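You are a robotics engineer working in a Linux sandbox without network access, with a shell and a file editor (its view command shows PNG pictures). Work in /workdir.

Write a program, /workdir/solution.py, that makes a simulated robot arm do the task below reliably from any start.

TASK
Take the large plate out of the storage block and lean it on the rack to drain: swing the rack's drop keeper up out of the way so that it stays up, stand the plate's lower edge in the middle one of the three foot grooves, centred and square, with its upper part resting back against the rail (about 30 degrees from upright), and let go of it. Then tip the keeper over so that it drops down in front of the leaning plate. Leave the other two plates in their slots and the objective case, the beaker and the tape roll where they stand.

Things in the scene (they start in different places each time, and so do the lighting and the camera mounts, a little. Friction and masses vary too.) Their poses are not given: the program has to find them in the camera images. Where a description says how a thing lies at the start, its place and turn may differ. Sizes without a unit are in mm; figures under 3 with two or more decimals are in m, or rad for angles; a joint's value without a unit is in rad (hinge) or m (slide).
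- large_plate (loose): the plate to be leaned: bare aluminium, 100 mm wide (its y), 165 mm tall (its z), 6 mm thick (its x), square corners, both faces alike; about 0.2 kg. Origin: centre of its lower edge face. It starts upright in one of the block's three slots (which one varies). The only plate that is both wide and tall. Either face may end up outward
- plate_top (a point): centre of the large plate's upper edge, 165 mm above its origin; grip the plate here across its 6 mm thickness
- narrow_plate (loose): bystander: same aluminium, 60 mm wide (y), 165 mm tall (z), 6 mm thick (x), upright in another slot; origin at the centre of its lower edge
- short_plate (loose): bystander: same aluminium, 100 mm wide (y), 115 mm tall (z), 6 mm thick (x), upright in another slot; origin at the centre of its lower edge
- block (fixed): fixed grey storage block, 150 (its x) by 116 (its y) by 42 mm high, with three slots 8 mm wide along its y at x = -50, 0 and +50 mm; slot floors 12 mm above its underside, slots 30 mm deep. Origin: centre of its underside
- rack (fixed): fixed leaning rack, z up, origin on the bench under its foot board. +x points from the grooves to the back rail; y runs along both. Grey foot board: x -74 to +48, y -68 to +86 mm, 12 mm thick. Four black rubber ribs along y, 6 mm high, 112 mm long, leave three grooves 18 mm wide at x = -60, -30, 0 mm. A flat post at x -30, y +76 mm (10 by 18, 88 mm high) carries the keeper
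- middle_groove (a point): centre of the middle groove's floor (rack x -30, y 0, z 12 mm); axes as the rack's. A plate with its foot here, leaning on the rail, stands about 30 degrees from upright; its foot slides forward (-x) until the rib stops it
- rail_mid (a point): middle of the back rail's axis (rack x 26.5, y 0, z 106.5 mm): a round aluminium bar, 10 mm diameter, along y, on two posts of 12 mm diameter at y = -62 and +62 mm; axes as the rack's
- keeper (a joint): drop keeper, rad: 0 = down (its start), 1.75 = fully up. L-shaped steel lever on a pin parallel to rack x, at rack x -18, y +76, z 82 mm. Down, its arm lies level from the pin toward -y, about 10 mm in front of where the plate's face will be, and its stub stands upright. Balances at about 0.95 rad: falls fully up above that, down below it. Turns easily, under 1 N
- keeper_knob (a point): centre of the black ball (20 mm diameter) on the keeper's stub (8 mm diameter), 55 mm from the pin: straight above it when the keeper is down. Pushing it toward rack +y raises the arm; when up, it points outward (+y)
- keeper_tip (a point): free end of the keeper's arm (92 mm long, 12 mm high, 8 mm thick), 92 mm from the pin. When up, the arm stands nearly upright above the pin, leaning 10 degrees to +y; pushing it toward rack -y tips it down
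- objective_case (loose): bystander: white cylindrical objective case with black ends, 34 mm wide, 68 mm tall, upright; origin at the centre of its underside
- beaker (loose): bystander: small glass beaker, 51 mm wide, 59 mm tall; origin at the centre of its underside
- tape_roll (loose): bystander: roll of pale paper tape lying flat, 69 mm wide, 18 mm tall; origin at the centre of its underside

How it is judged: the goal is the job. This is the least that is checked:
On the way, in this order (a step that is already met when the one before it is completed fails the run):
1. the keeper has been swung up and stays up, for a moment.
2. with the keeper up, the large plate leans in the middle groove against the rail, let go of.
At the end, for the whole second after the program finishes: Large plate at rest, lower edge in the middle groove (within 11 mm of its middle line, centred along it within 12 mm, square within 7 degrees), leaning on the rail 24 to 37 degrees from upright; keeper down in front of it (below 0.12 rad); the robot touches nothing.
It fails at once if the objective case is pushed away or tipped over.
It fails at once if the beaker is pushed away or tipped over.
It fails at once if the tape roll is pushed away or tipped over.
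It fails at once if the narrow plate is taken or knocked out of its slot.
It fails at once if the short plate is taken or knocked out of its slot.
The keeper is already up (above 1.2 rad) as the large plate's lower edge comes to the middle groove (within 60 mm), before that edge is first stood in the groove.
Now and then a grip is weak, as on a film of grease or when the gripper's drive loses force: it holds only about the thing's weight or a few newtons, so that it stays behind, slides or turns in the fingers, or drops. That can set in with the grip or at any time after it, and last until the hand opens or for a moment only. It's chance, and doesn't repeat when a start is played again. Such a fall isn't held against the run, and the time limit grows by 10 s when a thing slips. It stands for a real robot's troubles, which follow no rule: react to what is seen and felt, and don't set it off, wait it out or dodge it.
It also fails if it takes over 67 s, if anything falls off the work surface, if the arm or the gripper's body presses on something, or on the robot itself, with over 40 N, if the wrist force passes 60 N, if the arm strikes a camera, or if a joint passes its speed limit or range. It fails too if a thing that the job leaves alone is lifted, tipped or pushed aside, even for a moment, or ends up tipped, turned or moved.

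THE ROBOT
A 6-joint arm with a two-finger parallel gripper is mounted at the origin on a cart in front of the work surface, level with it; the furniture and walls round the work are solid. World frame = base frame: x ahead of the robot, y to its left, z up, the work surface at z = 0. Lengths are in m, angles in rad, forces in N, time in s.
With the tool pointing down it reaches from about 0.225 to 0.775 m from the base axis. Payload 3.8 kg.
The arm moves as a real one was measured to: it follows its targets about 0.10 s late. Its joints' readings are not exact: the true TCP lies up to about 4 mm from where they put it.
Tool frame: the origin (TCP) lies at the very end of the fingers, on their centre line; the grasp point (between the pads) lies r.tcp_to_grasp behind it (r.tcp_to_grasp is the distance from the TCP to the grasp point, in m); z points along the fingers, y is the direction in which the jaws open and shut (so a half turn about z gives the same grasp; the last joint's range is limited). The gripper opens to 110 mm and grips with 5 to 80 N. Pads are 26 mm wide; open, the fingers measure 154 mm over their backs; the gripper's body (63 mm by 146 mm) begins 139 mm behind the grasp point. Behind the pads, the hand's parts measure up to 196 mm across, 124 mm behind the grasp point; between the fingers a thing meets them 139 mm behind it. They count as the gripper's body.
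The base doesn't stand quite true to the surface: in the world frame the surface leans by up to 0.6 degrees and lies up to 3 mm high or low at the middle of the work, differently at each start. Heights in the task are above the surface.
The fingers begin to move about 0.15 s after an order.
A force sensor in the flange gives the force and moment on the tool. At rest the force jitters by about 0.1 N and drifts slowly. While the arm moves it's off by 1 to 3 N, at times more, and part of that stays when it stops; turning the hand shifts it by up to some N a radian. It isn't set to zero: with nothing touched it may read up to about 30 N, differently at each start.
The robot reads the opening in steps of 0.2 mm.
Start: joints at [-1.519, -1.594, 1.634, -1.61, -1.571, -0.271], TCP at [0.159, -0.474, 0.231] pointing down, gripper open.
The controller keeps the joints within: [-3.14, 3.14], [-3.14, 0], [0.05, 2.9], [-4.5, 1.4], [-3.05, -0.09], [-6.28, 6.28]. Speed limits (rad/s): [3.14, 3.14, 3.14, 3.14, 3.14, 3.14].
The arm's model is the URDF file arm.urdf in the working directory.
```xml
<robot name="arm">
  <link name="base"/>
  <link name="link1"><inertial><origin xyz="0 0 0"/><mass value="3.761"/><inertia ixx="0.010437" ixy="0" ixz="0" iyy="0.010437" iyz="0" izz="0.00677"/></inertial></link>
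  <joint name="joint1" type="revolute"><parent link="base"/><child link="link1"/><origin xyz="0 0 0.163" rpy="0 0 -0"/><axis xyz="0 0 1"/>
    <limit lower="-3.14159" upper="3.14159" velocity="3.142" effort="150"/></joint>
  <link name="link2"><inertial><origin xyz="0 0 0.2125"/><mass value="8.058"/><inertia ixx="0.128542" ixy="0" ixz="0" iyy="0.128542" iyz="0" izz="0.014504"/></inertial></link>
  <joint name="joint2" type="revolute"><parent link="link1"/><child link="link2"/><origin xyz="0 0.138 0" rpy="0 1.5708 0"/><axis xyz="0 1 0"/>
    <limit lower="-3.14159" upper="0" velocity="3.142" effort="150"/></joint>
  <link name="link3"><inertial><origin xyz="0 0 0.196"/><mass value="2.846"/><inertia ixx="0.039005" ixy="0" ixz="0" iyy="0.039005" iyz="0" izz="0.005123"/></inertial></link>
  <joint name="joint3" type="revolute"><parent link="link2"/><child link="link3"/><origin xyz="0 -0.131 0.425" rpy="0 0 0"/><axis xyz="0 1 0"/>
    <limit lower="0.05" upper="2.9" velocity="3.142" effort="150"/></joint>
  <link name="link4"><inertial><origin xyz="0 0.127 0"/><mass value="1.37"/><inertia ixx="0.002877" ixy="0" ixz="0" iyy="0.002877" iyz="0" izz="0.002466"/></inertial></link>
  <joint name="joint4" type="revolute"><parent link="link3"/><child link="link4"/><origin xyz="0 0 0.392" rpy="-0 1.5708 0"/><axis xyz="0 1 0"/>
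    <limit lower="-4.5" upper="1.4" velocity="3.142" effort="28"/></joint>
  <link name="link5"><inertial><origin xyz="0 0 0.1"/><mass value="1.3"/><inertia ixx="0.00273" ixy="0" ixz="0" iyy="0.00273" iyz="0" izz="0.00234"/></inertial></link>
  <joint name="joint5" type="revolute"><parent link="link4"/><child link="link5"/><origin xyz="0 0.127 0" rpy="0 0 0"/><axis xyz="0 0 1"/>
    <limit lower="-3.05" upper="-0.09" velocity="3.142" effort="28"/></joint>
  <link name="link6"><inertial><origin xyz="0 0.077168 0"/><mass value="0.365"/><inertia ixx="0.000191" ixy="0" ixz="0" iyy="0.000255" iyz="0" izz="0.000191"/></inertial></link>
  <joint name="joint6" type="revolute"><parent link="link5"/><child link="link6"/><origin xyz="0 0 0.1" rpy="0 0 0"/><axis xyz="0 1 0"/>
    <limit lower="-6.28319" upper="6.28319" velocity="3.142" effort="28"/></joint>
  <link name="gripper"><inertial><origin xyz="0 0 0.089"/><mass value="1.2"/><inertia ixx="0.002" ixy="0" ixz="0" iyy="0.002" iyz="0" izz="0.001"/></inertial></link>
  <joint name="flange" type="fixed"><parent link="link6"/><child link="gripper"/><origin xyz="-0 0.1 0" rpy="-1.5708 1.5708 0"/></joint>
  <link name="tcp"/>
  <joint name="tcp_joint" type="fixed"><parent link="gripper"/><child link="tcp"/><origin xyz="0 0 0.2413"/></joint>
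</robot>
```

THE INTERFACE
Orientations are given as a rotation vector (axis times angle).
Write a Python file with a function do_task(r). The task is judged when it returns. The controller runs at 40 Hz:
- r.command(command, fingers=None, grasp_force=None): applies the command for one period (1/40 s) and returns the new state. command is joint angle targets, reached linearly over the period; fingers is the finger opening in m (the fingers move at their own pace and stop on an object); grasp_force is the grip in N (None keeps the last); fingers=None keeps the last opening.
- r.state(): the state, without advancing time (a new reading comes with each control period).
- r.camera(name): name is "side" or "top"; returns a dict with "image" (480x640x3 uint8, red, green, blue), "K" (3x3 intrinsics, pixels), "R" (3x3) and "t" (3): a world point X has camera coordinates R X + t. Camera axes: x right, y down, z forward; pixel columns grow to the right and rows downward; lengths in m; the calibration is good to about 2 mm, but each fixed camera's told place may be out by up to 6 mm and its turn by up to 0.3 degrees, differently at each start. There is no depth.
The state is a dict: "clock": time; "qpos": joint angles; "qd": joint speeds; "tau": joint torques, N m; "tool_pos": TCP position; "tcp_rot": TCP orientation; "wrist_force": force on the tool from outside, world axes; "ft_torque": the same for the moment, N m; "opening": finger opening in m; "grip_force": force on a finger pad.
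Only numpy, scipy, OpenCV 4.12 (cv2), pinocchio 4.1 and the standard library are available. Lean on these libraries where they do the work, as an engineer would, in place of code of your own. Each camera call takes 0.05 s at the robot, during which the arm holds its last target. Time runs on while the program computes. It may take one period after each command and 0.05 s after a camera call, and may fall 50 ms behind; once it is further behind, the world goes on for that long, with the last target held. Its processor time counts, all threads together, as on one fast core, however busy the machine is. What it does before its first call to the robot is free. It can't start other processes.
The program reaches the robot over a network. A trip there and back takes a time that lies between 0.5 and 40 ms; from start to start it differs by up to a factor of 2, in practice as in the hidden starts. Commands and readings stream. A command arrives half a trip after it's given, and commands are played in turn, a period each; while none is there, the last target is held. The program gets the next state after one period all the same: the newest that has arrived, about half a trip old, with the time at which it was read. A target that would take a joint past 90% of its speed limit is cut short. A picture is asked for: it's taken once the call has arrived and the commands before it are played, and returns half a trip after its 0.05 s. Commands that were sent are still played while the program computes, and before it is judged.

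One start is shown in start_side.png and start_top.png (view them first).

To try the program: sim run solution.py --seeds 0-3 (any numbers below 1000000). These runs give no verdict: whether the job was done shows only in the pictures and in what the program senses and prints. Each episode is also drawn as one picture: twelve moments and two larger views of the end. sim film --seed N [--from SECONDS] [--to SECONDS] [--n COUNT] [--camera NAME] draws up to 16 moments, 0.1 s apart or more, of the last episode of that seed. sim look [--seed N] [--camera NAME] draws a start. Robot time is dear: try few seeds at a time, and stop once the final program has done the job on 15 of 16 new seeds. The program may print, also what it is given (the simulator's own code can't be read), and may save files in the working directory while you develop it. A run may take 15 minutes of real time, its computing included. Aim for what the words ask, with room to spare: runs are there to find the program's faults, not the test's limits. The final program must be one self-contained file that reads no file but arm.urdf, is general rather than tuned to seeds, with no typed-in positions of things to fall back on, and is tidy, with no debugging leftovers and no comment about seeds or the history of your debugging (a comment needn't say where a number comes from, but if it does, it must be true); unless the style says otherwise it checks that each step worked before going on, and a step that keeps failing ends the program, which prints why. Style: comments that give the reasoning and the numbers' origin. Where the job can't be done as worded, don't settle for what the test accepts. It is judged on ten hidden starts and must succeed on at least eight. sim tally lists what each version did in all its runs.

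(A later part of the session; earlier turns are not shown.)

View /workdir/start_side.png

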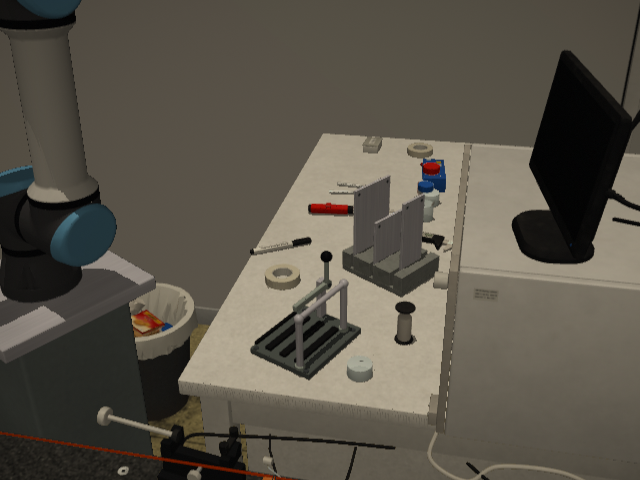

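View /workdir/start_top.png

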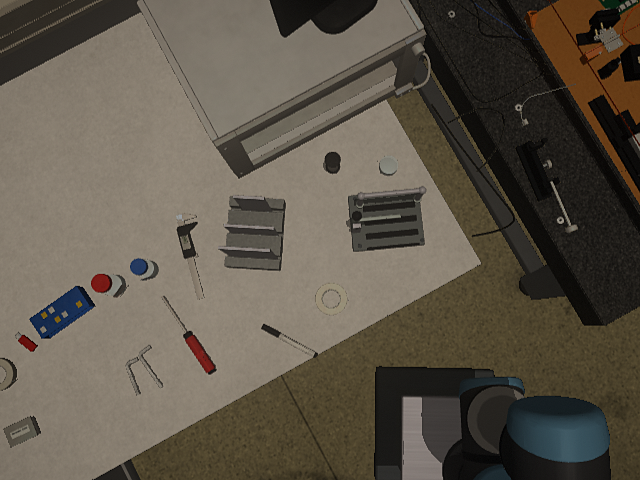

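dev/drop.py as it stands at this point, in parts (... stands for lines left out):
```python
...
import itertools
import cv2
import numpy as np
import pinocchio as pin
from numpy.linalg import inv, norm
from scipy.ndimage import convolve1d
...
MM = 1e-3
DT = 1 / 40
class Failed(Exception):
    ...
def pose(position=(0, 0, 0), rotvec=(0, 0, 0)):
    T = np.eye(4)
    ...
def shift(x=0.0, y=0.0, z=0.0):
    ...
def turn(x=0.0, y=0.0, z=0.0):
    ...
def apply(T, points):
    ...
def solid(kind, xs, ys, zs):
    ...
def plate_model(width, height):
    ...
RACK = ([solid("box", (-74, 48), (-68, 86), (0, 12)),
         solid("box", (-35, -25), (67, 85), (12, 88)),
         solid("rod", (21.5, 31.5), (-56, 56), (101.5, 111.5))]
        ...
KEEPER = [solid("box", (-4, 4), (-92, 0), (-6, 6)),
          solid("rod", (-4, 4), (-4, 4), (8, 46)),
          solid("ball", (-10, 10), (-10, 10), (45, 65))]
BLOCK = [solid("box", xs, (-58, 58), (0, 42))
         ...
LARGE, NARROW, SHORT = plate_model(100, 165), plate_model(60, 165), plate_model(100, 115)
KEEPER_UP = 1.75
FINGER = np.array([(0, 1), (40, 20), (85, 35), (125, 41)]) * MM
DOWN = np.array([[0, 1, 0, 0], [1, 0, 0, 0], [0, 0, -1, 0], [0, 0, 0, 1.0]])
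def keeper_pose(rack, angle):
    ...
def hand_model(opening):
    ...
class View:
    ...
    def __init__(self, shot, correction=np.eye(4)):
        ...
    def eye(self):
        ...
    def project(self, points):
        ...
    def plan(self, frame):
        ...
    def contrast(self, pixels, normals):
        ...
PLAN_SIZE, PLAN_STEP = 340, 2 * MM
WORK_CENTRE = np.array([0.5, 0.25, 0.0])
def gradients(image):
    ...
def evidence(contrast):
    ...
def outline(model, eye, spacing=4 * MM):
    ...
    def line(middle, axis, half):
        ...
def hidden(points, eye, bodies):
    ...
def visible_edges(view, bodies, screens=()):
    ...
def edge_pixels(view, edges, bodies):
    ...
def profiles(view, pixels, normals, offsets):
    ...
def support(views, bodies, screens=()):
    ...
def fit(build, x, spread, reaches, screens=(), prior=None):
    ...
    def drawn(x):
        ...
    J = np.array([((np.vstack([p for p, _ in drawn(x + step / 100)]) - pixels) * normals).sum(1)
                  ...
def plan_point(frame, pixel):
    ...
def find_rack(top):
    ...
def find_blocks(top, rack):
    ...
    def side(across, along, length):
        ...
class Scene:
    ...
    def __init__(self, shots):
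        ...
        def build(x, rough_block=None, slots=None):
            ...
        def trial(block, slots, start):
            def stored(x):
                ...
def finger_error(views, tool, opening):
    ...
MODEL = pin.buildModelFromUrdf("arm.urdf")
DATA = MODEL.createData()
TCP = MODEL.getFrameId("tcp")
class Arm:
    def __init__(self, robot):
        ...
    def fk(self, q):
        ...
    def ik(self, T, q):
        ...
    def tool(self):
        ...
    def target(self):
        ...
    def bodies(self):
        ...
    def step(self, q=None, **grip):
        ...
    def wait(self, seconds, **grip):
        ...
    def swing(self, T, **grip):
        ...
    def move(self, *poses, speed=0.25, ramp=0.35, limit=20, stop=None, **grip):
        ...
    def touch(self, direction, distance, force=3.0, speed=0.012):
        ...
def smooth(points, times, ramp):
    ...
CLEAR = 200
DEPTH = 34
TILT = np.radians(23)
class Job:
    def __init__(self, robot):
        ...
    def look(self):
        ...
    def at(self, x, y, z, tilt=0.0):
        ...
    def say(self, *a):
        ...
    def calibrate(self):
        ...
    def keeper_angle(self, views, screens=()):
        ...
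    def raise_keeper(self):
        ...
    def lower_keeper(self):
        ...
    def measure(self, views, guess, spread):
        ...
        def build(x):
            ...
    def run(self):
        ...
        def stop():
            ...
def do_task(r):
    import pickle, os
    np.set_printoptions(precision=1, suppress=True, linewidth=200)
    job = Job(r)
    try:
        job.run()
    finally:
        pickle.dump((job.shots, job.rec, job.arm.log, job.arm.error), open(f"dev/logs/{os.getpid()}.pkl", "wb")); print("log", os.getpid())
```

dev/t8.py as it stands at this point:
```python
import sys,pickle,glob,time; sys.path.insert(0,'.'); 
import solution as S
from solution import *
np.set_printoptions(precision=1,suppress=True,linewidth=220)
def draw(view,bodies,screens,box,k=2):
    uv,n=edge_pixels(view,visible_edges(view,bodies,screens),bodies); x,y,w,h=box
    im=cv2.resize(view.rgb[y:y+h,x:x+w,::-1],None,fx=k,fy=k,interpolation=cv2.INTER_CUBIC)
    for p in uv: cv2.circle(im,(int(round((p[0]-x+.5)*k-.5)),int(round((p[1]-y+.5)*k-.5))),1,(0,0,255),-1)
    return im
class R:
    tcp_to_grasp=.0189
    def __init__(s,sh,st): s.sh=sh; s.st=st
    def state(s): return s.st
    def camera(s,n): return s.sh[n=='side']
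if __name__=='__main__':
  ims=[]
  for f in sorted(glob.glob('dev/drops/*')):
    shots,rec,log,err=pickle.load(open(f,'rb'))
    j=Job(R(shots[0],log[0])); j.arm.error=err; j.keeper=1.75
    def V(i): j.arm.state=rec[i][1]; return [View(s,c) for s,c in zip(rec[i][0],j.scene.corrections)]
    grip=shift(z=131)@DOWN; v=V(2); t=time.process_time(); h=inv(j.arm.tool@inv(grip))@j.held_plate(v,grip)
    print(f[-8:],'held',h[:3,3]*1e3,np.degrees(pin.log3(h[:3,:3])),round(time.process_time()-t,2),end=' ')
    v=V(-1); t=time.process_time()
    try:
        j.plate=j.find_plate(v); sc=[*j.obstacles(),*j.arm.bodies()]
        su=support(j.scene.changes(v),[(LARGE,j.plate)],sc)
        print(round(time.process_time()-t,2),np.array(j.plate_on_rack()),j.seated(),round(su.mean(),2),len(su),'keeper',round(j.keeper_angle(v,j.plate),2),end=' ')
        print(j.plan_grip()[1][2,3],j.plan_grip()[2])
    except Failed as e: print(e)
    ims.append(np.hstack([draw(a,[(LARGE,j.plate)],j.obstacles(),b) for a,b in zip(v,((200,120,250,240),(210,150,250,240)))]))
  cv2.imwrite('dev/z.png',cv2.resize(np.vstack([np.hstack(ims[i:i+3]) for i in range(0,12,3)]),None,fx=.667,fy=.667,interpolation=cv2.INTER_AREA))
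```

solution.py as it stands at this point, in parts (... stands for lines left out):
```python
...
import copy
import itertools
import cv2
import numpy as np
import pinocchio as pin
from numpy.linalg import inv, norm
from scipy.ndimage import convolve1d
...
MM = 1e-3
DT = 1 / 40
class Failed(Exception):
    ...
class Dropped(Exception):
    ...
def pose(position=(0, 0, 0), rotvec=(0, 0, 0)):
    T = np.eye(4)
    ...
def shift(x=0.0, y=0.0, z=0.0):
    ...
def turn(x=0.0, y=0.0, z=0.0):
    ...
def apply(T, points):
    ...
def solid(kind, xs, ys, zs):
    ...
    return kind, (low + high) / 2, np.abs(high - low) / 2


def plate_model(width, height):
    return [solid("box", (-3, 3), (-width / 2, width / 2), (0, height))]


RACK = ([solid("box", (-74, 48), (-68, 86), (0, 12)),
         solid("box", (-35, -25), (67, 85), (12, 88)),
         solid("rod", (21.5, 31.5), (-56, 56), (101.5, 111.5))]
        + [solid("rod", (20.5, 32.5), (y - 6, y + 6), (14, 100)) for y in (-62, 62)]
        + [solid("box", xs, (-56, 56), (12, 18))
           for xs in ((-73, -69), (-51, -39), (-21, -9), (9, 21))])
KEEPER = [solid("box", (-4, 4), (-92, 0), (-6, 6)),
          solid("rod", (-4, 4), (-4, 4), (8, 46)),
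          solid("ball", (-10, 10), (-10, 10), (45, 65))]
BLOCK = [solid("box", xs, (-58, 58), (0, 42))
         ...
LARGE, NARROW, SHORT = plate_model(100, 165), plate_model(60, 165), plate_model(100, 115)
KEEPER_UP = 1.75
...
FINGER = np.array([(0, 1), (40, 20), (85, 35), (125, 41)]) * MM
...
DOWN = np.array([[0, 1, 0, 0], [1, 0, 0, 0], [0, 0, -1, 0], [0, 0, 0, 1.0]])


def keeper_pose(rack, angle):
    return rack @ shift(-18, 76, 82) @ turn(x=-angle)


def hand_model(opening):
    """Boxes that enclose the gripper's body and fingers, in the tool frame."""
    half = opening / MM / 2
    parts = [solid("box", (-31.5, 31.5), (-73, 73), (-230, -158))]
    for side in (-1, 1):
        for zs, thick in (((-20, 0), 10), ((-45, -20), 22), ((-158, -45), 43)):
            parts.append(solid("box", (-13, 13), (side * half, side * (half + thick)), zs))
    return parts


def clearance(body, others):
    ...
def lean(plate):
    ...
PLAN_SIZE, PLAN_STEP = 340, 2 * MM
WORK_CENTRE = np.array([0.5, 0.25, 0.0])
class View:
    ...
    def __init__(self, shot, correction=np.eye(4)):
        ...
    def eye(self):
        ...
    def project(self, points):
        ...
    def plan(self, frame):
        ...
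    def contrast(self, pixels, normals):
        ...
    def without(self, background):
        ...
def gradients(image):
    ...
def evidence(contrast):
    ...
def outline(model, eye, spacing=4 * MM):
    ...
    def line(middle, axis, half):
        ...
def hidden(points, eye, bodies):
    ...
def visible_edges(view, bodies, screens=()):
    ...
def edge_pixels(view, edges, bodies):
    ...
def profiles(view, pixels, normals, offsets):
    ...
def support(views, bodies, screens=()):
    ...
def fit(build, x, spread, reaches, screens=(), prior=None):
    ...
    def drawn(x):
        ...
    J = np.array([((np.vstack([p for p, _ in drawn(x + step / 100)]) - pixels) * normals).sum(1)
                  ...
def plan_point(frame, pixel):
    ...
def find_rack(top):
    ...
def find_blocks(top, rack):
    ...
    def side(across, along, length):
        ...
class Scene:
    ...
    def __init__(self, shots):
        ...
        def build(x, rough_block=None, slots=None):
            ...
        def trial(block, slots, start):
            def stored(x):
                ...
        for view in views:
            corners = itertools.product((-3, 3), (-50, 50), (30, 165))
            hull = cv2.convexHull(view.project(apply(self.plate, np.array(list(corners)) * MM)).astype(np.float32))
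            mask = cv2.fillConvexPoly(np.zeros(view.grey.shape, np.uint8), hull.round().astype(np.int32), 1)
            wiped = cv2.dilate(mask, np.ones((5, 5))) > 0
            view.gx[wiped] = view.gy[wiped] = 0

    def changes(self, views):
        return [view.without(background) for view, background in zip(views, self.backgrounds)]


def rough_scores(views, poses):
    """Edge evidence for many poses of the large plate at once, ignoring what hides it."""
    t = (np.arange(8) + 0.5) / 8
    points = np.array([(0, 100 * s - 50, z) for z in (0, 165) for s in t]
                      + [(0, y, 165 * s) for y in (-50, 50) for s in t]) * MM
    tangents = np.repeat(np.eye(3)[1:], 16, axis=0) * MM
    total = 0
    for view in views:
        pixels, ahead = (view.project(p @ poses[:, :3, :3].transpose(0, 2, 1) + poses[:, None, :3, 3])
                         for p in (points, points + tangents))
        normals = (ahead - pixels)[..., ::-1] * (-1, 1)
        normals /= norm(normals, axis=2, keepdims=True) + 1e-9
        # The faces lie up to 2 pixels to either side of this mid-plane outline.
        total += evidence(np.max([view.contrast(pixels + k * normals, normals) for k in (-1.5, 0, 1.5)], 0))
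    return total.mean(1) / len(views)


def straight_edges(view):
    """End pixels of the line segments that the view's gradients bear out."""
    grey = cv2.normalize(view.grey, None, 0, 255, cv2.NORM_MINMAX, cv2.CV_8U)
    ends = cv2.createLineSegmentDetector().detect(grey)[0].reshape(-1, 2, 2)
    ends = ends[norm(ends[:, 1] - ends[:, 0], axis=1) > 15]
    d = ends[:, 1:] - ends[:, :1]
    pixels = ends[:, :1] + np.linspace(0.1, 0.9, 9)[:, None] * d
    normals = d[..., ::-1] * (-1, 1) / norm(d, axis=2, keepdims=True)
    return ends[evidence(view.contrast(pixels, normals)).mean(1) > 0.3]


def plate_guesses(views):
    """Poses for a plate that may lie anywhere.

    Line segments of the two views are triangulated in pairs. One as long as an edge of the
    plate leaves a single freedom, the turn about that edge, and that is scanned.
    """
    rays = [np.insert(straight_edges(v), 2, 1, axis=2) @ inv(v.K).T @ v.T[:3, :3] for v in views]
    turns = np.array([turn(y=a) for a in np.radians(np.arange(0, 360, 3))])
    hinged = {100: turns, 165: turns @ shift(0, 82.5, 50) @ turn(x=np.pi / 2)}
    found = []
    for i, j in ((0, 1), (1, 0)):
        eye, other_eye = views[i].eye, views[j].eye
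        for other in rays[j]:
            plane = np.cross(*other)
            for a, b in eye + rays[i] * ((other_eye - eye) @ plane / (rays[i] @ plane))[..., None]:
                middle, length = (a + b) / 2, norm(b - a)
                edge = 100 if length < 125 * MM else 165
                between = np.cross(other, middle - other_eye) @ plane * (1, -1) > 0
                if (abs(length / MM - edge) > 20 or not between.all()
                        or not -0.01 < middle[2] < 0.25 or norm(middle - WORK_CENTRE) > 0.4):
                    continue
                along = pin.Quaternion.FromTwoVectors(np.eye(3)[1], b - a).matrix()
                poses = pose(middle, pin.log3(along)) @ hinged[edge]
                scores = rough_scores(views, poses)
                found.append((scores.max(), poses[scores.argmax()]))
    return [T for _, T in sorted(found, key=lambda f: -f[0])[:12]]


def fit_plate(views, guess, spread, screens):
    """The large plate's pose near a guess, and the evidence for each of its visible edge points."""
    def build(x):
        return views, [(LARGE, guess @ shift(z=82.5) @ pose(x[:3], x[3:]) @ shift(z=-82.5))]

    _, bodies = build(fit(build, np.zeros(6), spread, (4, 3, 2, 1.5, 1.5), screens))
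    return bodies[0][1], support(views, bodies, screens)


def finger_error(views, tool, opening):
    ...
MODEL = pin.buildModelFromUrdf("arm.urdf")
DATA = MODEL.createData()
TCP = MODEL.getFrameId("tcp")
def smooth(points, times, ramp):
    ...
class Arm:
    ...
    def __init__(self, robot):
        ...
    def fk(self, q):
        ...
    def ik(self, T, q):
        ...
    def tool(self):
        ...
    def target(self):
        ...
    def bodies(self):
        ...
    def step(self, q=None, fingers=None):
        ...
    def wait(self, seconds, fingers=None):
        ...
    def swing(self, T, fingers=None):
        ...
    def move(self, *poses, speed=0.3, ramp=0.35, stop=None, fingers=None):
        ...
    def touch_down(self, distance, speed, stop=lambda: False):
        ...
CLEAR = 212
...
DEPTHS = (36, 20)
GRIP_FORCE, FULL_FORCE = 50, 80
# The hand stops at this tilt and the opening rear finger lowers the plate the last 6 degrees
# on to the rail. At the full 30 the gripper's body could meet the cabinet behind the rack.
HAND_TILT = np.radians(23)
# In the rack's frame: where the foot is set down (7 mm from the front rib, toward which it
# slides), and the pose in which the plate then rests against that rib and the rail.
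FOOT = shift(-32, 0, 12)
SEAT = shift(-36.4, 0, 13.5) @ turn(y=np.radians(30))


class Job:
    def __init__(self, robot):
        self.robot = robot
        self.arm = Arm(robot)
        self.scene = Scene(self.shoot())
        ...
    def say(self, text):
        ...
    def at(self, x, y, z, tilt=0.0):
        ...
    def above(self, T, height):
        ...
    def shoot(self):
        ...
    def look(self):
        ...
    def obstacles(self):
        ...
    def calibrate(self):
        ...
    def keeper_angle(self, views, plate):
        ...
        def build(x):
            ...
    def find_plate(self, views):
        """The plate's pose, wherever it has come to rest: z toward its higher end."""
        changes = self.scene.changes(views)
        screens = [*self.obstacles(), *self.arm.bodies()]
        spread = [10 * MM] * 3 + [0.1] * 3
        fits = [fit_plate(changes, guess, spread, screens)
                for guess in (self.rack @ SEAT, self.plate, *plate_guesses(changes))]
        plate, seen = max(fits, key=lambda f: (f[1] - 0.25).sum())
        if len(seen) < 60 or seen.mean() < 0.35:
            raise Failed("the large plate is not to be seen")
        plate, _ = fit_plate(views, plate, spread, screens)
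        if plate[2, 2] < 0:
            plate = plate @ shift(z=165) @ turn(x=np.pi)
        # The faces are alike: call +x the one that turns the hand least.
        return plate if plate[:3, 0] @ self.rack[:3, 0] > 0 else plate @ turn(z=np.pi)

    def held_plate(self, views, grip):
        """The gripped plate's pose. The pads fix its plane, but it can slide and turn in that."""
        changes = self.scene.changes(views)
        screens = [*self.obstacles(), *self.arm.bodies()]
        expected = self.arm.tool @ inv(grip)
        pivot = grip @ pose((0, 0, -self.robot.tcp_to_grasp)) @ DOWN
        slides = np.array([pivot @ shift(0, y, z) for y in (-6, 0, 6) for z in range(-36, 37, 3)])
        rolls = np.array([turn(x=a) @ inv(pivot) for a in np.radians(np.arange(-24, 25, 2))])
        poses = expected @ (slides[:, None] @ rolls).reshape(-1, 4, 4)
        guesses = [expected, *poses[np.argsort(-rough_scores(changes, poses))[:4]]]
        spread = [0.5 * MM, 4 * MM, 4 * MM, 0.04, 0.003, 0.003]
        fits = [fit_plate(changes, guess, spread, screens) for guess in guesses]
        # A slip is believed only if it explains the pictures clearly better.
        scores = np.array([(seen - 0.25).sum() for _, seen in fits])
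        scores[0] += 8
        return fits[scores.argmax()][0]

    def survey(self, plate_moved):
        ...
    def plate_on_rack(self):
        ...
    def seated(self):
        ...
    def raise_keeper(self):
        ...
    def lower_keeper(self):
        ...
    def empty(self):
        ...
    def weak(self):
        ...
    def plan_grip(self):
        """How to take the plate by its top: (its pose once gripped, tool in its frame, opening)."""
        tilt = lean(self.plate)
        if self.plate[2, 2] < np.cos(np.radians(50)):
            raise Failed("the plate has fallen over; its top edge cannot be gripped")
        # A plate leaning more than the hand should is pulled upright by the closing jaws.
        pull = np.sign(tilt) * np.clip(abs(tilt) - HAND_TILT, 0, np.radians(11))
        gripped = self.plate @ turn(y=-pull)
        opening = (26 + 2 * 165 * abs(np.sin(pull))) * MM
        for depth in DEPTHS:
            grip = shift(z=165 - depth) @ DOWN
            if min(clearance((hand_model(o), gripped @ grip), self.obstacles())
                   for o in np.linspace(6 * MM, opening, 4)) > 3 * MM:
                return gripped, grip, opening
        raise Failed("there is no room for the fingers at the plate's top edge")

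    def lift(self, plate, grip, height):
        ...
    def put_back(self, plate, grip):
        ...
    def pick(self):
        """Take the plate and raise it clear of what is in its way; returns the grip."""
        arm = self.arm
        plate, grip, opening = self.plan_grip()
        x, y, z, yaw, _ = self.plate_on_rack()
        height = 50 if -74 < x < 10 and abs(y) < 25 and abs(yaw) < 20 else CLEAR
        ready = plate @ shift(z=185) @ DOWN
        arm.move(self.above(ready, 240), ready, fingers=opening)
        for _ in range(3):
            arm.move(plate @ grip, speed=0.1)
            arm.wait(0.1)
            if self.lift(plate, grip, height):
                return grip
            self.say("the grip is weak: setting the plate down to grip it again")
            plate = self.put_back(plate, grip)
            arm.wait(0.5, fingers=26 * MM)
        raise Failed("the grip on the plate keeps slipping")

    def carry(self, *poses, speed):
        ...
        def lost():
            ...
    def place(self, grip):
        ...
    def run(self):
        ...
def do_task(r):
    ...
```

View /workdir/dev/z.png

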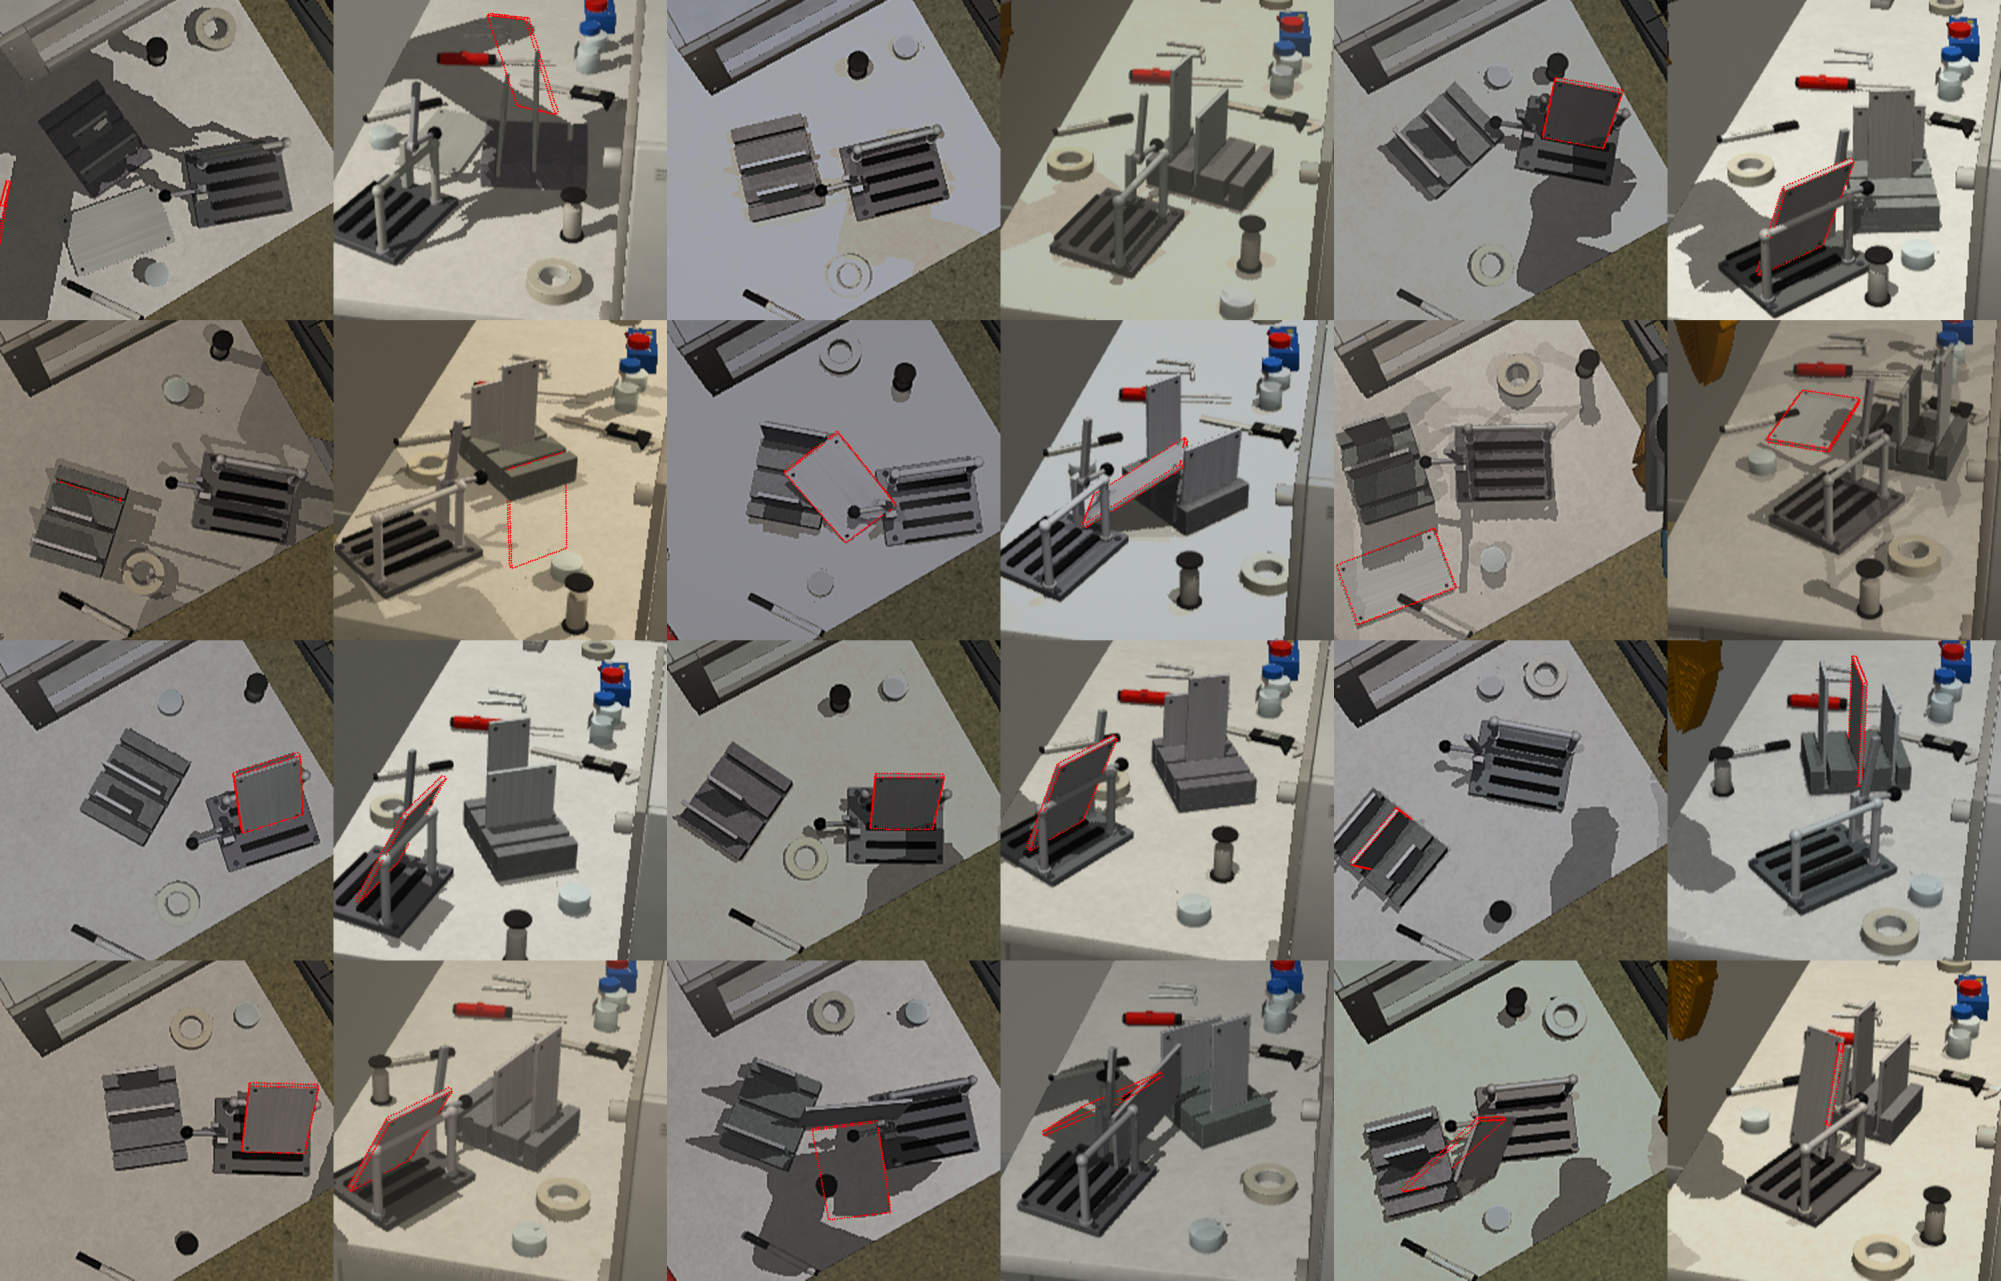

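```bash
cd /workdir; python3 - <<'E'
s=open('solution.py').read()
a=s.index("def rough_scores"); b=s.index("def straight_edges")
s=s[:a]+'''# The large plate's mid-plane outline: 10 points on each of its four edges.
ALONG = (np.arange(10) + 0.5) / 10
RIM = np.array([(0, 100 * s - 50, z) for z in (0, 165) for s in ALONG]
               + [(0, y, 165 * s) for y in (-50, 50) for s in ALONG]) * MM
RIM_TANGENTS = np.repeat(np.eye(3)[1:], 20, axis=0)


def rim_evidence(view, poses):
    """Edge evidence at each RIM point, for many poses at once and ignoring what hides it."""
    pixels, ahead = (view.project(p @ poses[:, :3, :3].transpose(0, 2, 1) + poses[:, None, :3, 3])
                     for p in (RIM, RIM + RIM_TANGENTS * MM))
    normals = (ahead - pixels)[..., ::-1] * (-1, 1)
    normals /= norm(normals, axis=2, keepdims=True) + 1e-9
    # The faces lie up to 2 pixels to either side of the mid-plane.
    return evidence(np.max([view.contrast(pixels + k * normals, normals) for k in (-1.5, 0, 1.5)], 0))


def rough_scores(views, poses):
    return np.mean([rim_evidence(view, poses) for view in views], (0, 2))


def credibility(views, plate, screens):
    """Evidence for the weaker half of the plate's visible edges in all views.

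    Shadows and clutter often line up with some edges of a wrong pose, but seldom with all.
    """
    edges = []
    for view in views:
        seen = ~hidden(apply(plate, RIM), view.eye, screens).reshape(4, -1)
        found = rim_evidence(view, plate[None]).reshape(4, -1)
        edges += [f[s].mean() for f, s in zip(found, seen) if s.sum() >= 3]
    return np.mean(sorted(edges)[:len(edges) // 2]) if len(edges) >= 4 else 0.0


'''+s[b:]
a=s.index("def plate_guesses"); b=s.index("def fit_plate")
s=s[:a]+'''def plate_guesses(views):
    """Poses for a plate that may lie anywhere.

    Line segments of the two views are triangulated in pairs. Taking one as an edge of the
    plate, with a corner at either end, leaves only the turn about that edge to be scanned.
    """
    rays = [np.insert(straight_edges(v), 2, 1, axis=2) @ inv(v.K).T @ v.T[:3, :3] for v in views]
    turns = np.array([turn(y=a) for a in np.radians(np.arange(0, 360, 4))])
    hinged = np.vstack([turns @ shift(y=50), turns @ shift(0, 165, 50) @ turn(x=np.pi / 2)])
    found = []
    for i, j in ((0, 1), (1, 0)):
        eye, other_eye = views[i].eye, views[j].eye
        for other in rays[j]:
            plane = np.cross(*other)
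            ends = eye + rays[i] * ((other_eye - eye) @ plane / (rays[i] @ plane))[..., None]
            middles, lengths = ends.mean(1), norm(ends[:, 1] - ends[:, 0], axis=1)
            within = np.cross(other, middles[:, None] - other_eye) @ plane * (1, -1) > 0
            likely = (within.all(1) & (lengths > 0.05) & (lengths < 0.18) & (middles[:, 2] > -0.01)
                      & (middles[:, 2] < 0.25) & (norm(middles - WORK_CENTRE, axis=1) < 0.35))
            for a, b in [*ends[likely], *ends[likely, ::-1]]:
                poses = pose(a, pin.log3(pin.Quaternion.FromTwoVectors(np.eye(3)[1], b - a).matrix())) @ hinged
                scores = rough_scores(views, poses) * (poses[:, 2, 3] + 0.165 * poses[:, 2, 2] > -0.015)
                found.append((scores.max(), poses[scores.argmax()]))
    return [T for _, T in sorted(found, key=lambda f: -f[0])[:20]]


'''+s[b:]
a=s.index("        fits = [fit_plate(changes, guess, spread, screens)\n"); b=s.index("        if plate[2, 2] < 0:")
s=s[:a]+'''
        def best_of(guesses):
            plates = [fit_plate(changes, guess, spread, screens)[0] for guess in guesses]
            return max(((credibility(changes, p, screens), p) for p in plates), key=lambda f: f[0])

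        score, plate = best_of([self.rack @ SEAT, self.plate])
        print(round(score,2),end=' ')
        if score < 0.95:
            score, plate = best_of([plate, *plate_guesses(changes)])
        print(round(score,2),end=' ')
        if score < 0.0:
            raise Failed("the large plate is not to be seen")
        plate, _ = fit_plate(views, plate, spread, screens)
'''+s[b:]
open('solution.py','w').write(s)
E
OMP_NUM_THREADS=1 OPENBLAS_NUM_THREADS=1 python3 dev/t8.py
```

View /workdir/dev/z.png

```text
1541.pkl held [0.  0.2 0.2] [-0.  -0.1 -0. ] 0.07 0.22 0.42 0.73 [-177.9  140.5    1.2   26.1   28.5] False 0.4 402 keeper 1.75 0.129 0.05706045802463982
1542.pkl held [ 0.2  4.3 -2.1] [0. 0. 0.] 0.07 0.12 0.24 0.43 [ 89.5 179.8  40.   -0.4  -9.1] False 0.47 359 keeper 1.75 0.129 0.026000000000000002
1543.pkl held [-0.  -0.3 -0.1] [-0.1  0.   0. ] 0.07 0.34 0.72 0.56 [-15.2   2.4  19.6   0.6  21.8] False 0.72 356 keeper 1.75 0.129 0.026000000000000002
1544.pkl held [ 0.1  0.7 -3.9] [-0.5 -0.  -0. ] 0.07 0.13 0.25 0.52 [-47.9 193.9  12.5  -7.6  -6.4] False 0.32 359 keeper 1.75 0.129 0.026000000000000002
1581.pkl held [-0.   0.1  0.4] [ 0.2  0.  -0. ] 0.06 0.05 0.62 0.49 [-34.  106.1  10.4  27.3  54.1] False 0.69 358 keeper 1.69 the plate has fallen over; its top edge cannot be gripped
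1585.pkl held [ 0.   0.6 -0.2] [ 0.2 -0.  -0. ] 0.06 0.09 0.46 0.45 [-218.2  260.6    4.3  -70.4   89.6] False 0.63 402 keeper 1.75 the plate has fallen over; its top edge cannot be gripped
1588.pkl held [-0.   0.6  0.1] [-0.1  0.   0. ] 0.06 0.41 0.6 0.55 [-27.2  -2.2   5.3   1.9  27.3] True 0.57 309 keeper 1.69 0.129 0.05135579507695835
1609.pkl held [-0.   1.   0.5] [0.5 0.  0. ] 0.07 0.23 0.7 0.47 [-16.9  -0.7  19.6   0.1  21.9] False 0.73 381 keeper 1.74 0.129 0.026000000000000002
1617.pkl held [ 0.1 -2.1  1. ] [-0.7  0.  -0. ] 0.06 0.78 0.76 0.48 [-176.4  188.5   11.1   61.1    0.2] False 0.74 330 keeper 1.74 0.129 0.026000000000000002
1625.pkl held [ 0.   0.7 -0.5] [-0.2  0.   0. ] 0.06 0.45 0.62 0.46 [-35.6  -9.2  13.7   0.3  29.3] False 0.63 385 keeper 1.76 0.129 0.0623715522941026
1628.pkl held [0.  3.2 0.4] [ 0.8 -0.   0. ] 0.06 0.19 0.67 0.69 [ 9.  42.  61.2 29.7 33.7] False 0.73 376 keeper 1.76 the plate has fallen over; its top edge cannot be gripped
1641.pkl held [ 0.   1.4 -0.4] [-0.  0.  0.] 0.07 0.14 0.63 0.48 [-51.5  48.4  18.7  62.4  16. ] False 0.73 390 keeper 1.74 there is no room for the fingers at the plate's top edge
```

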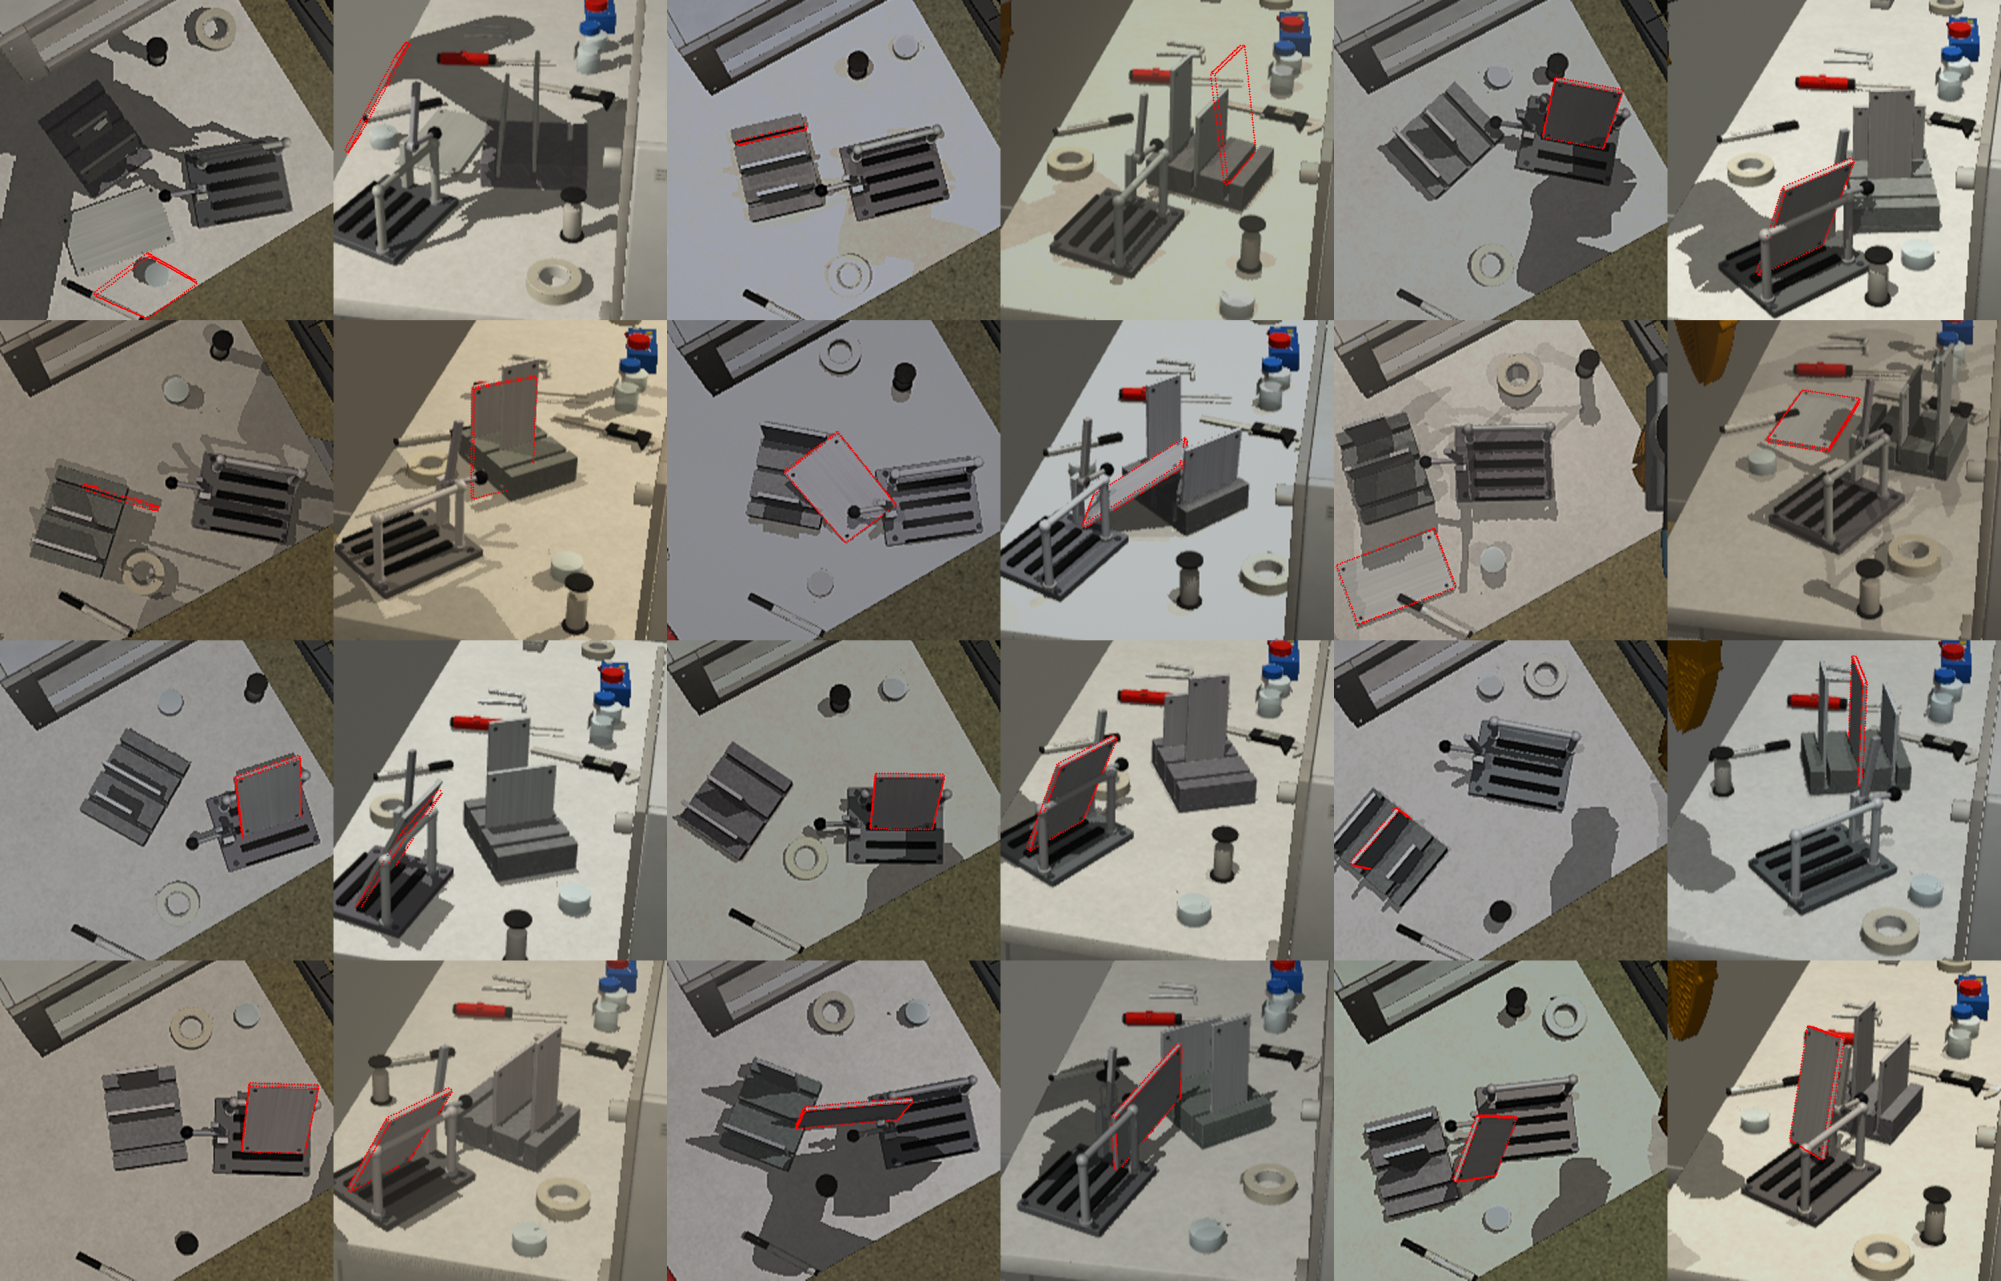

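```bash
cd /workdir; python3 - <<'E'
s=open('solution.py').read()
a=s.index("        def best_of(guesses):"); b=s.index("        plate, _ = fit_plate(views, plate, spread, screens)")
s=s[:a]+'''        def best_of(guesses):
            fits = [fit_plate(changes, guess, spread, screens) for guess in guesses]
            return max([((credibility(changes, p, screens) + seen.mean()) / 2, p)
                        for p, seen in fits if len(seen) and not self.scene.sunk(p)],
                       key=lambda f: f[0], default=(0, None))

        # A true pose scores about 0.6 or more, and one made up of shadows about 0.4 or less.
        # Resting on the rack, or where it last stood, the plate is believed more readily.
        leaning = self.rack @ LEANING
        likely = leaning[np.argsort(-rough_scores(changes, leaning))[:6]]
        score, plate = best_of([self.rack @ SEAT, self.plate, *likely])
        self.score = score
        if score < 0.58:
            other_score, other = best_of(plate_guesses(changes))
            self.score = score, other_score
            if other_score > max(score + 0.05, 0.48):
                plate = other
            elif score < 0.4:
                raise Failed("the large plate is not to be seen")
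'''+s[b:]
s=s.replace('''        plate, _ = fit_plate(views, plate, spread, screens)
''','')
s=s.replace('''    def changes(self, views):
''','''    def sunk(self, plate):
        """Whether this pose puts the large plate's rim over 3 mm into the bench or a fixed thing."""
        rim = apply(plate, RIM)
        return apply(inv(self.rack), rim)[:, 2].min() < -3 * MM or any(
            (np.abs(apply(inv(T), rim) - centre) < half - 3 * MM).all(1).any()
            for model, T in self.fixed for _, centre, half in model)

    def changes(self, views):
''')
s=s.replace('''SEAT = shift(-36.4, 0, 13.5) @ turn(y=np.radians(30))
''','''SEAT = leaning_pose(-36.4, 0)
LEANING = np.array([leaning_pose(x, y) for x in np.arange(-66, 7, 2.5) for y in range(-24, 25, 4)])
''')
s=s.replace('''def hand_model(opening):''','''def leaning_pose(x, y):
    """In the rack's frame, the large plate resting on the rail with its foot at x, y (mm)."""
    on_rib = any(abs(x * MM - centre[0]) < half[0] + 2 * MM for _, centre, half in RIBS)
    z = 19.5 if on_rib else 13.5
    # Its mid-plane passes 8 mm from the rail's axis: the rail's radius and half its own thickness.
    tilt = np.arctan2(26.5 - x, 106.5 - z) - np.arcsin(8 / np.hypot(26.5 - x, 106.5 - z))
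    return shift(x, y, z) @ turn(y=tilt)


def hand_model(opening):''')
s=s.replace('''RACK = ([solid''','''RIBS = [solid("box", xs, (-56, 56), (12, 18)) for xs in ((-73, -69), (-51, -39), (-21, -9), (9, 21))]
RACK = ([solid''').replace('''        + [solid("box", xs, (-56, 56), (12, 18))
           for xs in ((-73, -69), (-51, -39), (-21, -9), (9, 21))])''','''        + RIBS)''').replace("RACK[-4:]","RIBS")
s=s.replace('''        for depth in DEPTHS:
            grip = shift(z=165 - depth) @ DOWN''','''        for y, depth in itertools.product((0, -25, 25), DEPTHS):
            grip = shift(0, y, 165 - depth) @ DOWN''')
s=s.replace("ready = plate @ shift(z=185) @ DOWN","ready = plate @ shift(0, grip[1, 3] / MM, 185) @ DOWN")
open('solution.py','w').write(s)
E
sed -i 's/round(su.mean(),2),len(su)/np.round(np.array(j.score)*100)/' dev/t8.py
OMP_NUM_THREADS=1 OPENBLAS_NUM_THREADS=1 python3 dev/t8.py
cat > dev/hook.py <<'E'

# ---- development wrapper: records, and optionally injects a fault
import os, pickle
_Job=Job
class Job(_Job):
    def __init__(s,r):
        s.rec=[]; r.job=s; super().__init__(r)
    def shoot(s):
        sh=super().shoot(); s.rec.append((sh,s.arm.state)); return sh
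    def find_plate(s,v):
        try: return super().find_plate(v)
        finally: print('      score',np.round(getattr(s,'score',0),2))
    def held_plate(s,v,g):
        p=super().held_plate(v,g); h=g@inv(s.arm.tool)@p
        s.say(f'held {np.round(h[:3,3]*1e3,1)} roll {np.degrees(pin.log3(h[:3,:3])[0]):.1f} force {s.arm.state["grip_force"]:.0f}'); return p
class Wrap:
    def __init__(s,r):
        s.r=r; s.tcp_to_grasp=r.tcp_to_grasp; s.log=[]; s.f=None; s.t0=None
        s.rng=np.random.default_rng(int.from_bytes(os.urandom(4),'big')); s.fault=FAULT(s.rng) if FAULT else None; s.on=False; s.done=False
        print('fault',s.fault)
    def state(s): return s.r.state()
    def camera(s,n): return s.r.camera(n)
    def command(s,q,fingers=None,grasp_force=None):
        if fingers is not None: s.f=fingers
        if s.fault and s.log and not s.done:
            st=s.log[-1]
            if s.t0 is None and st['grip_force']>40: s.t0=st['clock']
            if s.t0 is not None and st['clock']-s.t0>s.fault[0]:
                if not s.on: s.on=True; s.job.say(f'INJECT, tool at {np.round((inv(s.job.rack)@s.job.arm.tool)[:3,3]*1e3)}')
                if s.f>0.007 or st['clock']-s.t0>s.fault[0]+s.fault[1]: s.done=True; fingers=s.f
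                else: fingers=s.fault[2]
        st=s.r.command(q,fingers=fingers,grasp_force=grasp_force); s.log.append(st); return st
_do=do_task
def do_task(r):
    w=Wrap(r)
    try: _do(w)
    finally:
        pickle.dump(([w.job.rec[0][0]],w.job.rec[1:],w.log,w.job.arm.error),open(f'dev/logs/{os.getpid()}.pkl','wb')); print('log',os.getpid())
E
cat > dev/go.sh <<'E'
(cat solution.py; echo "FAULT=${2:-None}"; cat dev/hook.py) > dev/test.py; rm -f dev/logs/*; sim run dev/test.py --seeds $1 | grep -v -e "printed:" -e "drawn" -e "fault None" | sed 's/peaks (.*limit)//'
E
bash dev/go.sh 121,174,107,103,133,111
```

```text
1541.pkl held [0.  0.2 0.2] [-0.  -0.1 -0. ] 0.07 the large plate is not to be seen
1542.pkl held [ 0.2  4.3 -2.1] [0. 0. 0.] 0.07 the large plate is not to be seen
1543.pkl held [-0.  -0.3 -0.1] [-0.1  0.   0. ] 0.07 0.1 [-17.3   2.7  19.2   0.4  22.4] False 73.0 keeper 1.75 0.129 0.026000000000000002
1544.pkl held [ 0.1  0.7 -3.9] [-0.5 -0.  -0. ] 0.07 the large plate is not to be seen
1581.pkl held [-0.   0.1  0.4] [ 0.2  0.  -0. ] 0.07 0.54 [-34.  105.5   9.7  27.7  53.8] False [14. 66.] keeper 1.69 the plate has fallen over; its top edge cannot be gripped
1585.pkl held [ 0.   0.6 -0.2] [ 0.2 -0.  -0. ] 0.06 0.47 [-218.5  260.6    4.   109.8  -89.9] False [14. 54.] keeper 1.75 the plate has fallen over; its top edge cannot be gripped
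1588.pkl held [-0.   0.6  0.1] [-0.1  0.   0. ] 0.07 0.58 [-23.6  -2.4  18.6   0.4  25.1] False [56. 57.] keeper 1.69 0.129 0.038303928180124645
1609.pkl held [-0.   1.   0.5] [0.5 0.  0. ] 0.06 0.1 [-16.4  -0.8  19.7   0.1  21.7] False 72.0 keeper 1.74 0.129 0.026000000000000002
1617.pkl held [ 0.1 -2.1  1. ] [-0.7  0.  -0. ] 0.06 0.09 [-177.8  189.7   10.8   61.2    0.1] False 77.0 keeper 1.74 0.129 0.026000000000000002
1625.pkl held [ 0.   0.7 -0.5] [-0.2  0.   0. ] 0.06 0.47 [-30.7  -9.5  10.8   0.2  27.3] False [55. 62.] keeper 1.76 0.129 0.050763695796420746
1628.pkl held [0.  3.2 0.4] [ 0.8 -0.   0. ] 0.06 0.68 [ 8.7 42.8 60.9 29.3 33.4] False [25. 70.] keeper 1.76 the plate has fallen over; its top edge cannot be gripped
1641.pkl held [ 0.   1.4 -0.4] [-0.  0.  0.] 0.06 0.45 [-51.5  48.2  18.   62.4  16.1] False [24. 68.] keeper 1.74 there is no room for the fingers at the plate's top edge
seed 121: ran (29.87 s, 1.55 s of it while the program computed)
  : {'wrist_N': 27.69, 'joint_speed': 0.44}
      8.5 s  keeper at 1.02 rad; plate's foot at rack x -19.5, y 175.4, z 12.0 mm, turned 2.1 and tilted 0.0 degrees
     14.0 s  keeper at 1.75 rad; plate's foot at rack x -19.5, y 175.4, z 12.0 mm, turned 2.1 and tilted 0.0 degrees
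     17.9 s  held [ 0.1 13.1  9. ] roll 2.7 force 50
     17.9 s  the grip is weak: setting the plate down to grip it again
     19.4 s  held [ 0.  17.  21.1] roll 4.4 force 80
     21.7 s  held [  0.   -3.4 -21.2] roll -4.4 force 50
     21.7 s  the grip is weak: setting the plate down to grip it again
     22.3 s  the plate has left the fingers
          score [0.28 0.48]
     24.3 s  keeper at 1.75 rad; plate's foot at rack x -83.0, y -156.4, z 121.1 mm, turned -12.6 and tilted 1.5 degrees
     26.9 s  the grip is weak: setting the plate down to grip it again
     27.4 s  the plate has left the fingers
          score [0.11 0.37]
    Stopped: the large plate is not to be seen.
    log 2528
seed 174: ran (27.06 s, 1.02 s of it while the program computed)
  : {'wrist_N': 7.0, 'joint_speed': 0.44}
      8.6 s  keeper at 1.76 rad; plate's foot at rack x -9.1, y 190.7, z 12.0 mm, turned -2.4 and tilted 0.0 degrees
     12.6 s  held [0.  0.9 0.8] roll -0.3 force 50
     15.5 s  held [ 0.3  1.4 -2.3] roll 0.3 force 50
          score 0.65
     20.4 s  keeper at 1.76 rad; plate's foot at rack x -31.3, y 0.3, z 10.4 mm, turned 0.0 and tilted 27.8 degrees
          score 0.63
     25.6 s  keeper at 0.00 rad; plate's foot at rack x -31.3, y 0.4, z 10.4 mm, turned 0.0 and tilted 27.8 degrees
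    Done: the plate leans in the middle groove and the keeper is down.
    log 2530
seed 107: stopped at 16.21 s: the arm or the gripper's body pressed on something with over 40 N (gripper body/arm wrist3 on vacuum_oven_c2) (16.21 s, 0.76 s of it while the program computed)
  : {'wrist_N': 40.84, 'joint_speed': 0.44}
      8.5 s  keeper at 1.74 rad; plate's foot at rack x -113.2, y 224.9, z 12.0 mm, turned 1.6 and tilted 0.0 degrees
     12.5 s  held [-0.1 -2.3 -0.5] roll -0.6 force 50
     15.5 s  held [-0.   0.1  1.1] roll -0.3 force 50
    log 2531
seed 103: ran (30.88 s, 1.23 s of it while the program computed)
  : {'wrist_N': 9.49, 'joint_speed': 0.44}
      8.6 s  keeper at 1.70 rad; plate's foot at rack x 210.4, y 135.2, z 12.0 mm, turned -5.5 and tilted 0.0 degrees
     12.7 s  held [0.1 3.  7.5] roll 0.3 force 50
     12.7 s  the grip is weak: setting the plate down to grip it again
     14.2 s  held [ 0.2  3.1 -0.5] roll 0.6 force 80
     16.4 s  held [0.1 2.9 7.4] roll 0.3 force 50
     19.5 s  held [ 0.1  1.9 -0.3] roll 0.2 force 50
          score 0.67
     24.3 s  keeper at 1.70 rad; plate's foot at rack x -29.8, y -2.7, z 10.1 mm, turned 0.4 and tilted 27.0 degrees
          score 0.67
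     29.4 s  keeper at -0.00 rad; plate's foot at rack x -40.0, y -3.0, z 11.2 mm, turned 0.2 and tilted 31.5 degrees
    Stopped: the plate moved as the keeper dropped.
    log 2532
seed 133: ran (26.64 s, 1.18 s of it while the program computed)
  : {'wrist_N': 8.57, 'joint_speed': 0.44}
      8.5 s  keeper at 1.76 rad; plate's foot at rack x 8.4, y 176.6, z 12.0 mm, turned 4.2 and tilted 0.0 degrees
     12.4 s  held [ 0.   1.4 -0.5] roll 0.1 force 50
     15.3 s  held [ 0.  -1.8  0.7] roll -0.5 force 50
          score 0.72
     20.0 s  keeper at 1.76 rad; plate's foot at rack x -37.1, y -1.2, z 13.5 mm, turned 0.5 and tilted 30.1 degrees
          score 0.71
     25.1 s  keeper at -0.01 rad; plate's foot at rack x -37.6, y -1.1, z 13.1 mm, turned 0.5 and tilted 30.2 degrees
    Done: the plate leans in the middle groove and the keeper is down.
    log 2560
seed 111: ran (26.67 s, 1.02 s of it while the program computed)
  : {'wrist_N': 10.26, 'joint_speed': 0.44}
      8.5 s  keeper at 1.76 rad; plate's foot at rack x 190.1, y 39.3, z 12.0 mm, turned 11.4 and tilted -0.0 degrees
     12.4 s  held [0.1 1.8 0.6] roll 0.3 force 50
     15.3 s  held [ 0.2  2.2 -0. ] roll 0.3 force 50
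          score 0.73
     20.1 s  keeper at 1.75 rad; plate's foot at rack x -36.2, y -0.1, z 14.7 mm, turned 0.2 and tilted 30.3 degrees
          score 0.71
     25.2 s  keeper at 0.01 rad; plate's foot at rack x -36.2, y -0.0, z 14.7 mm, turned 0.2 and tilted 30.3 degrees
    Done: the plate leans in the middle groove and the keeper is down.
    log 2569
6 run
```

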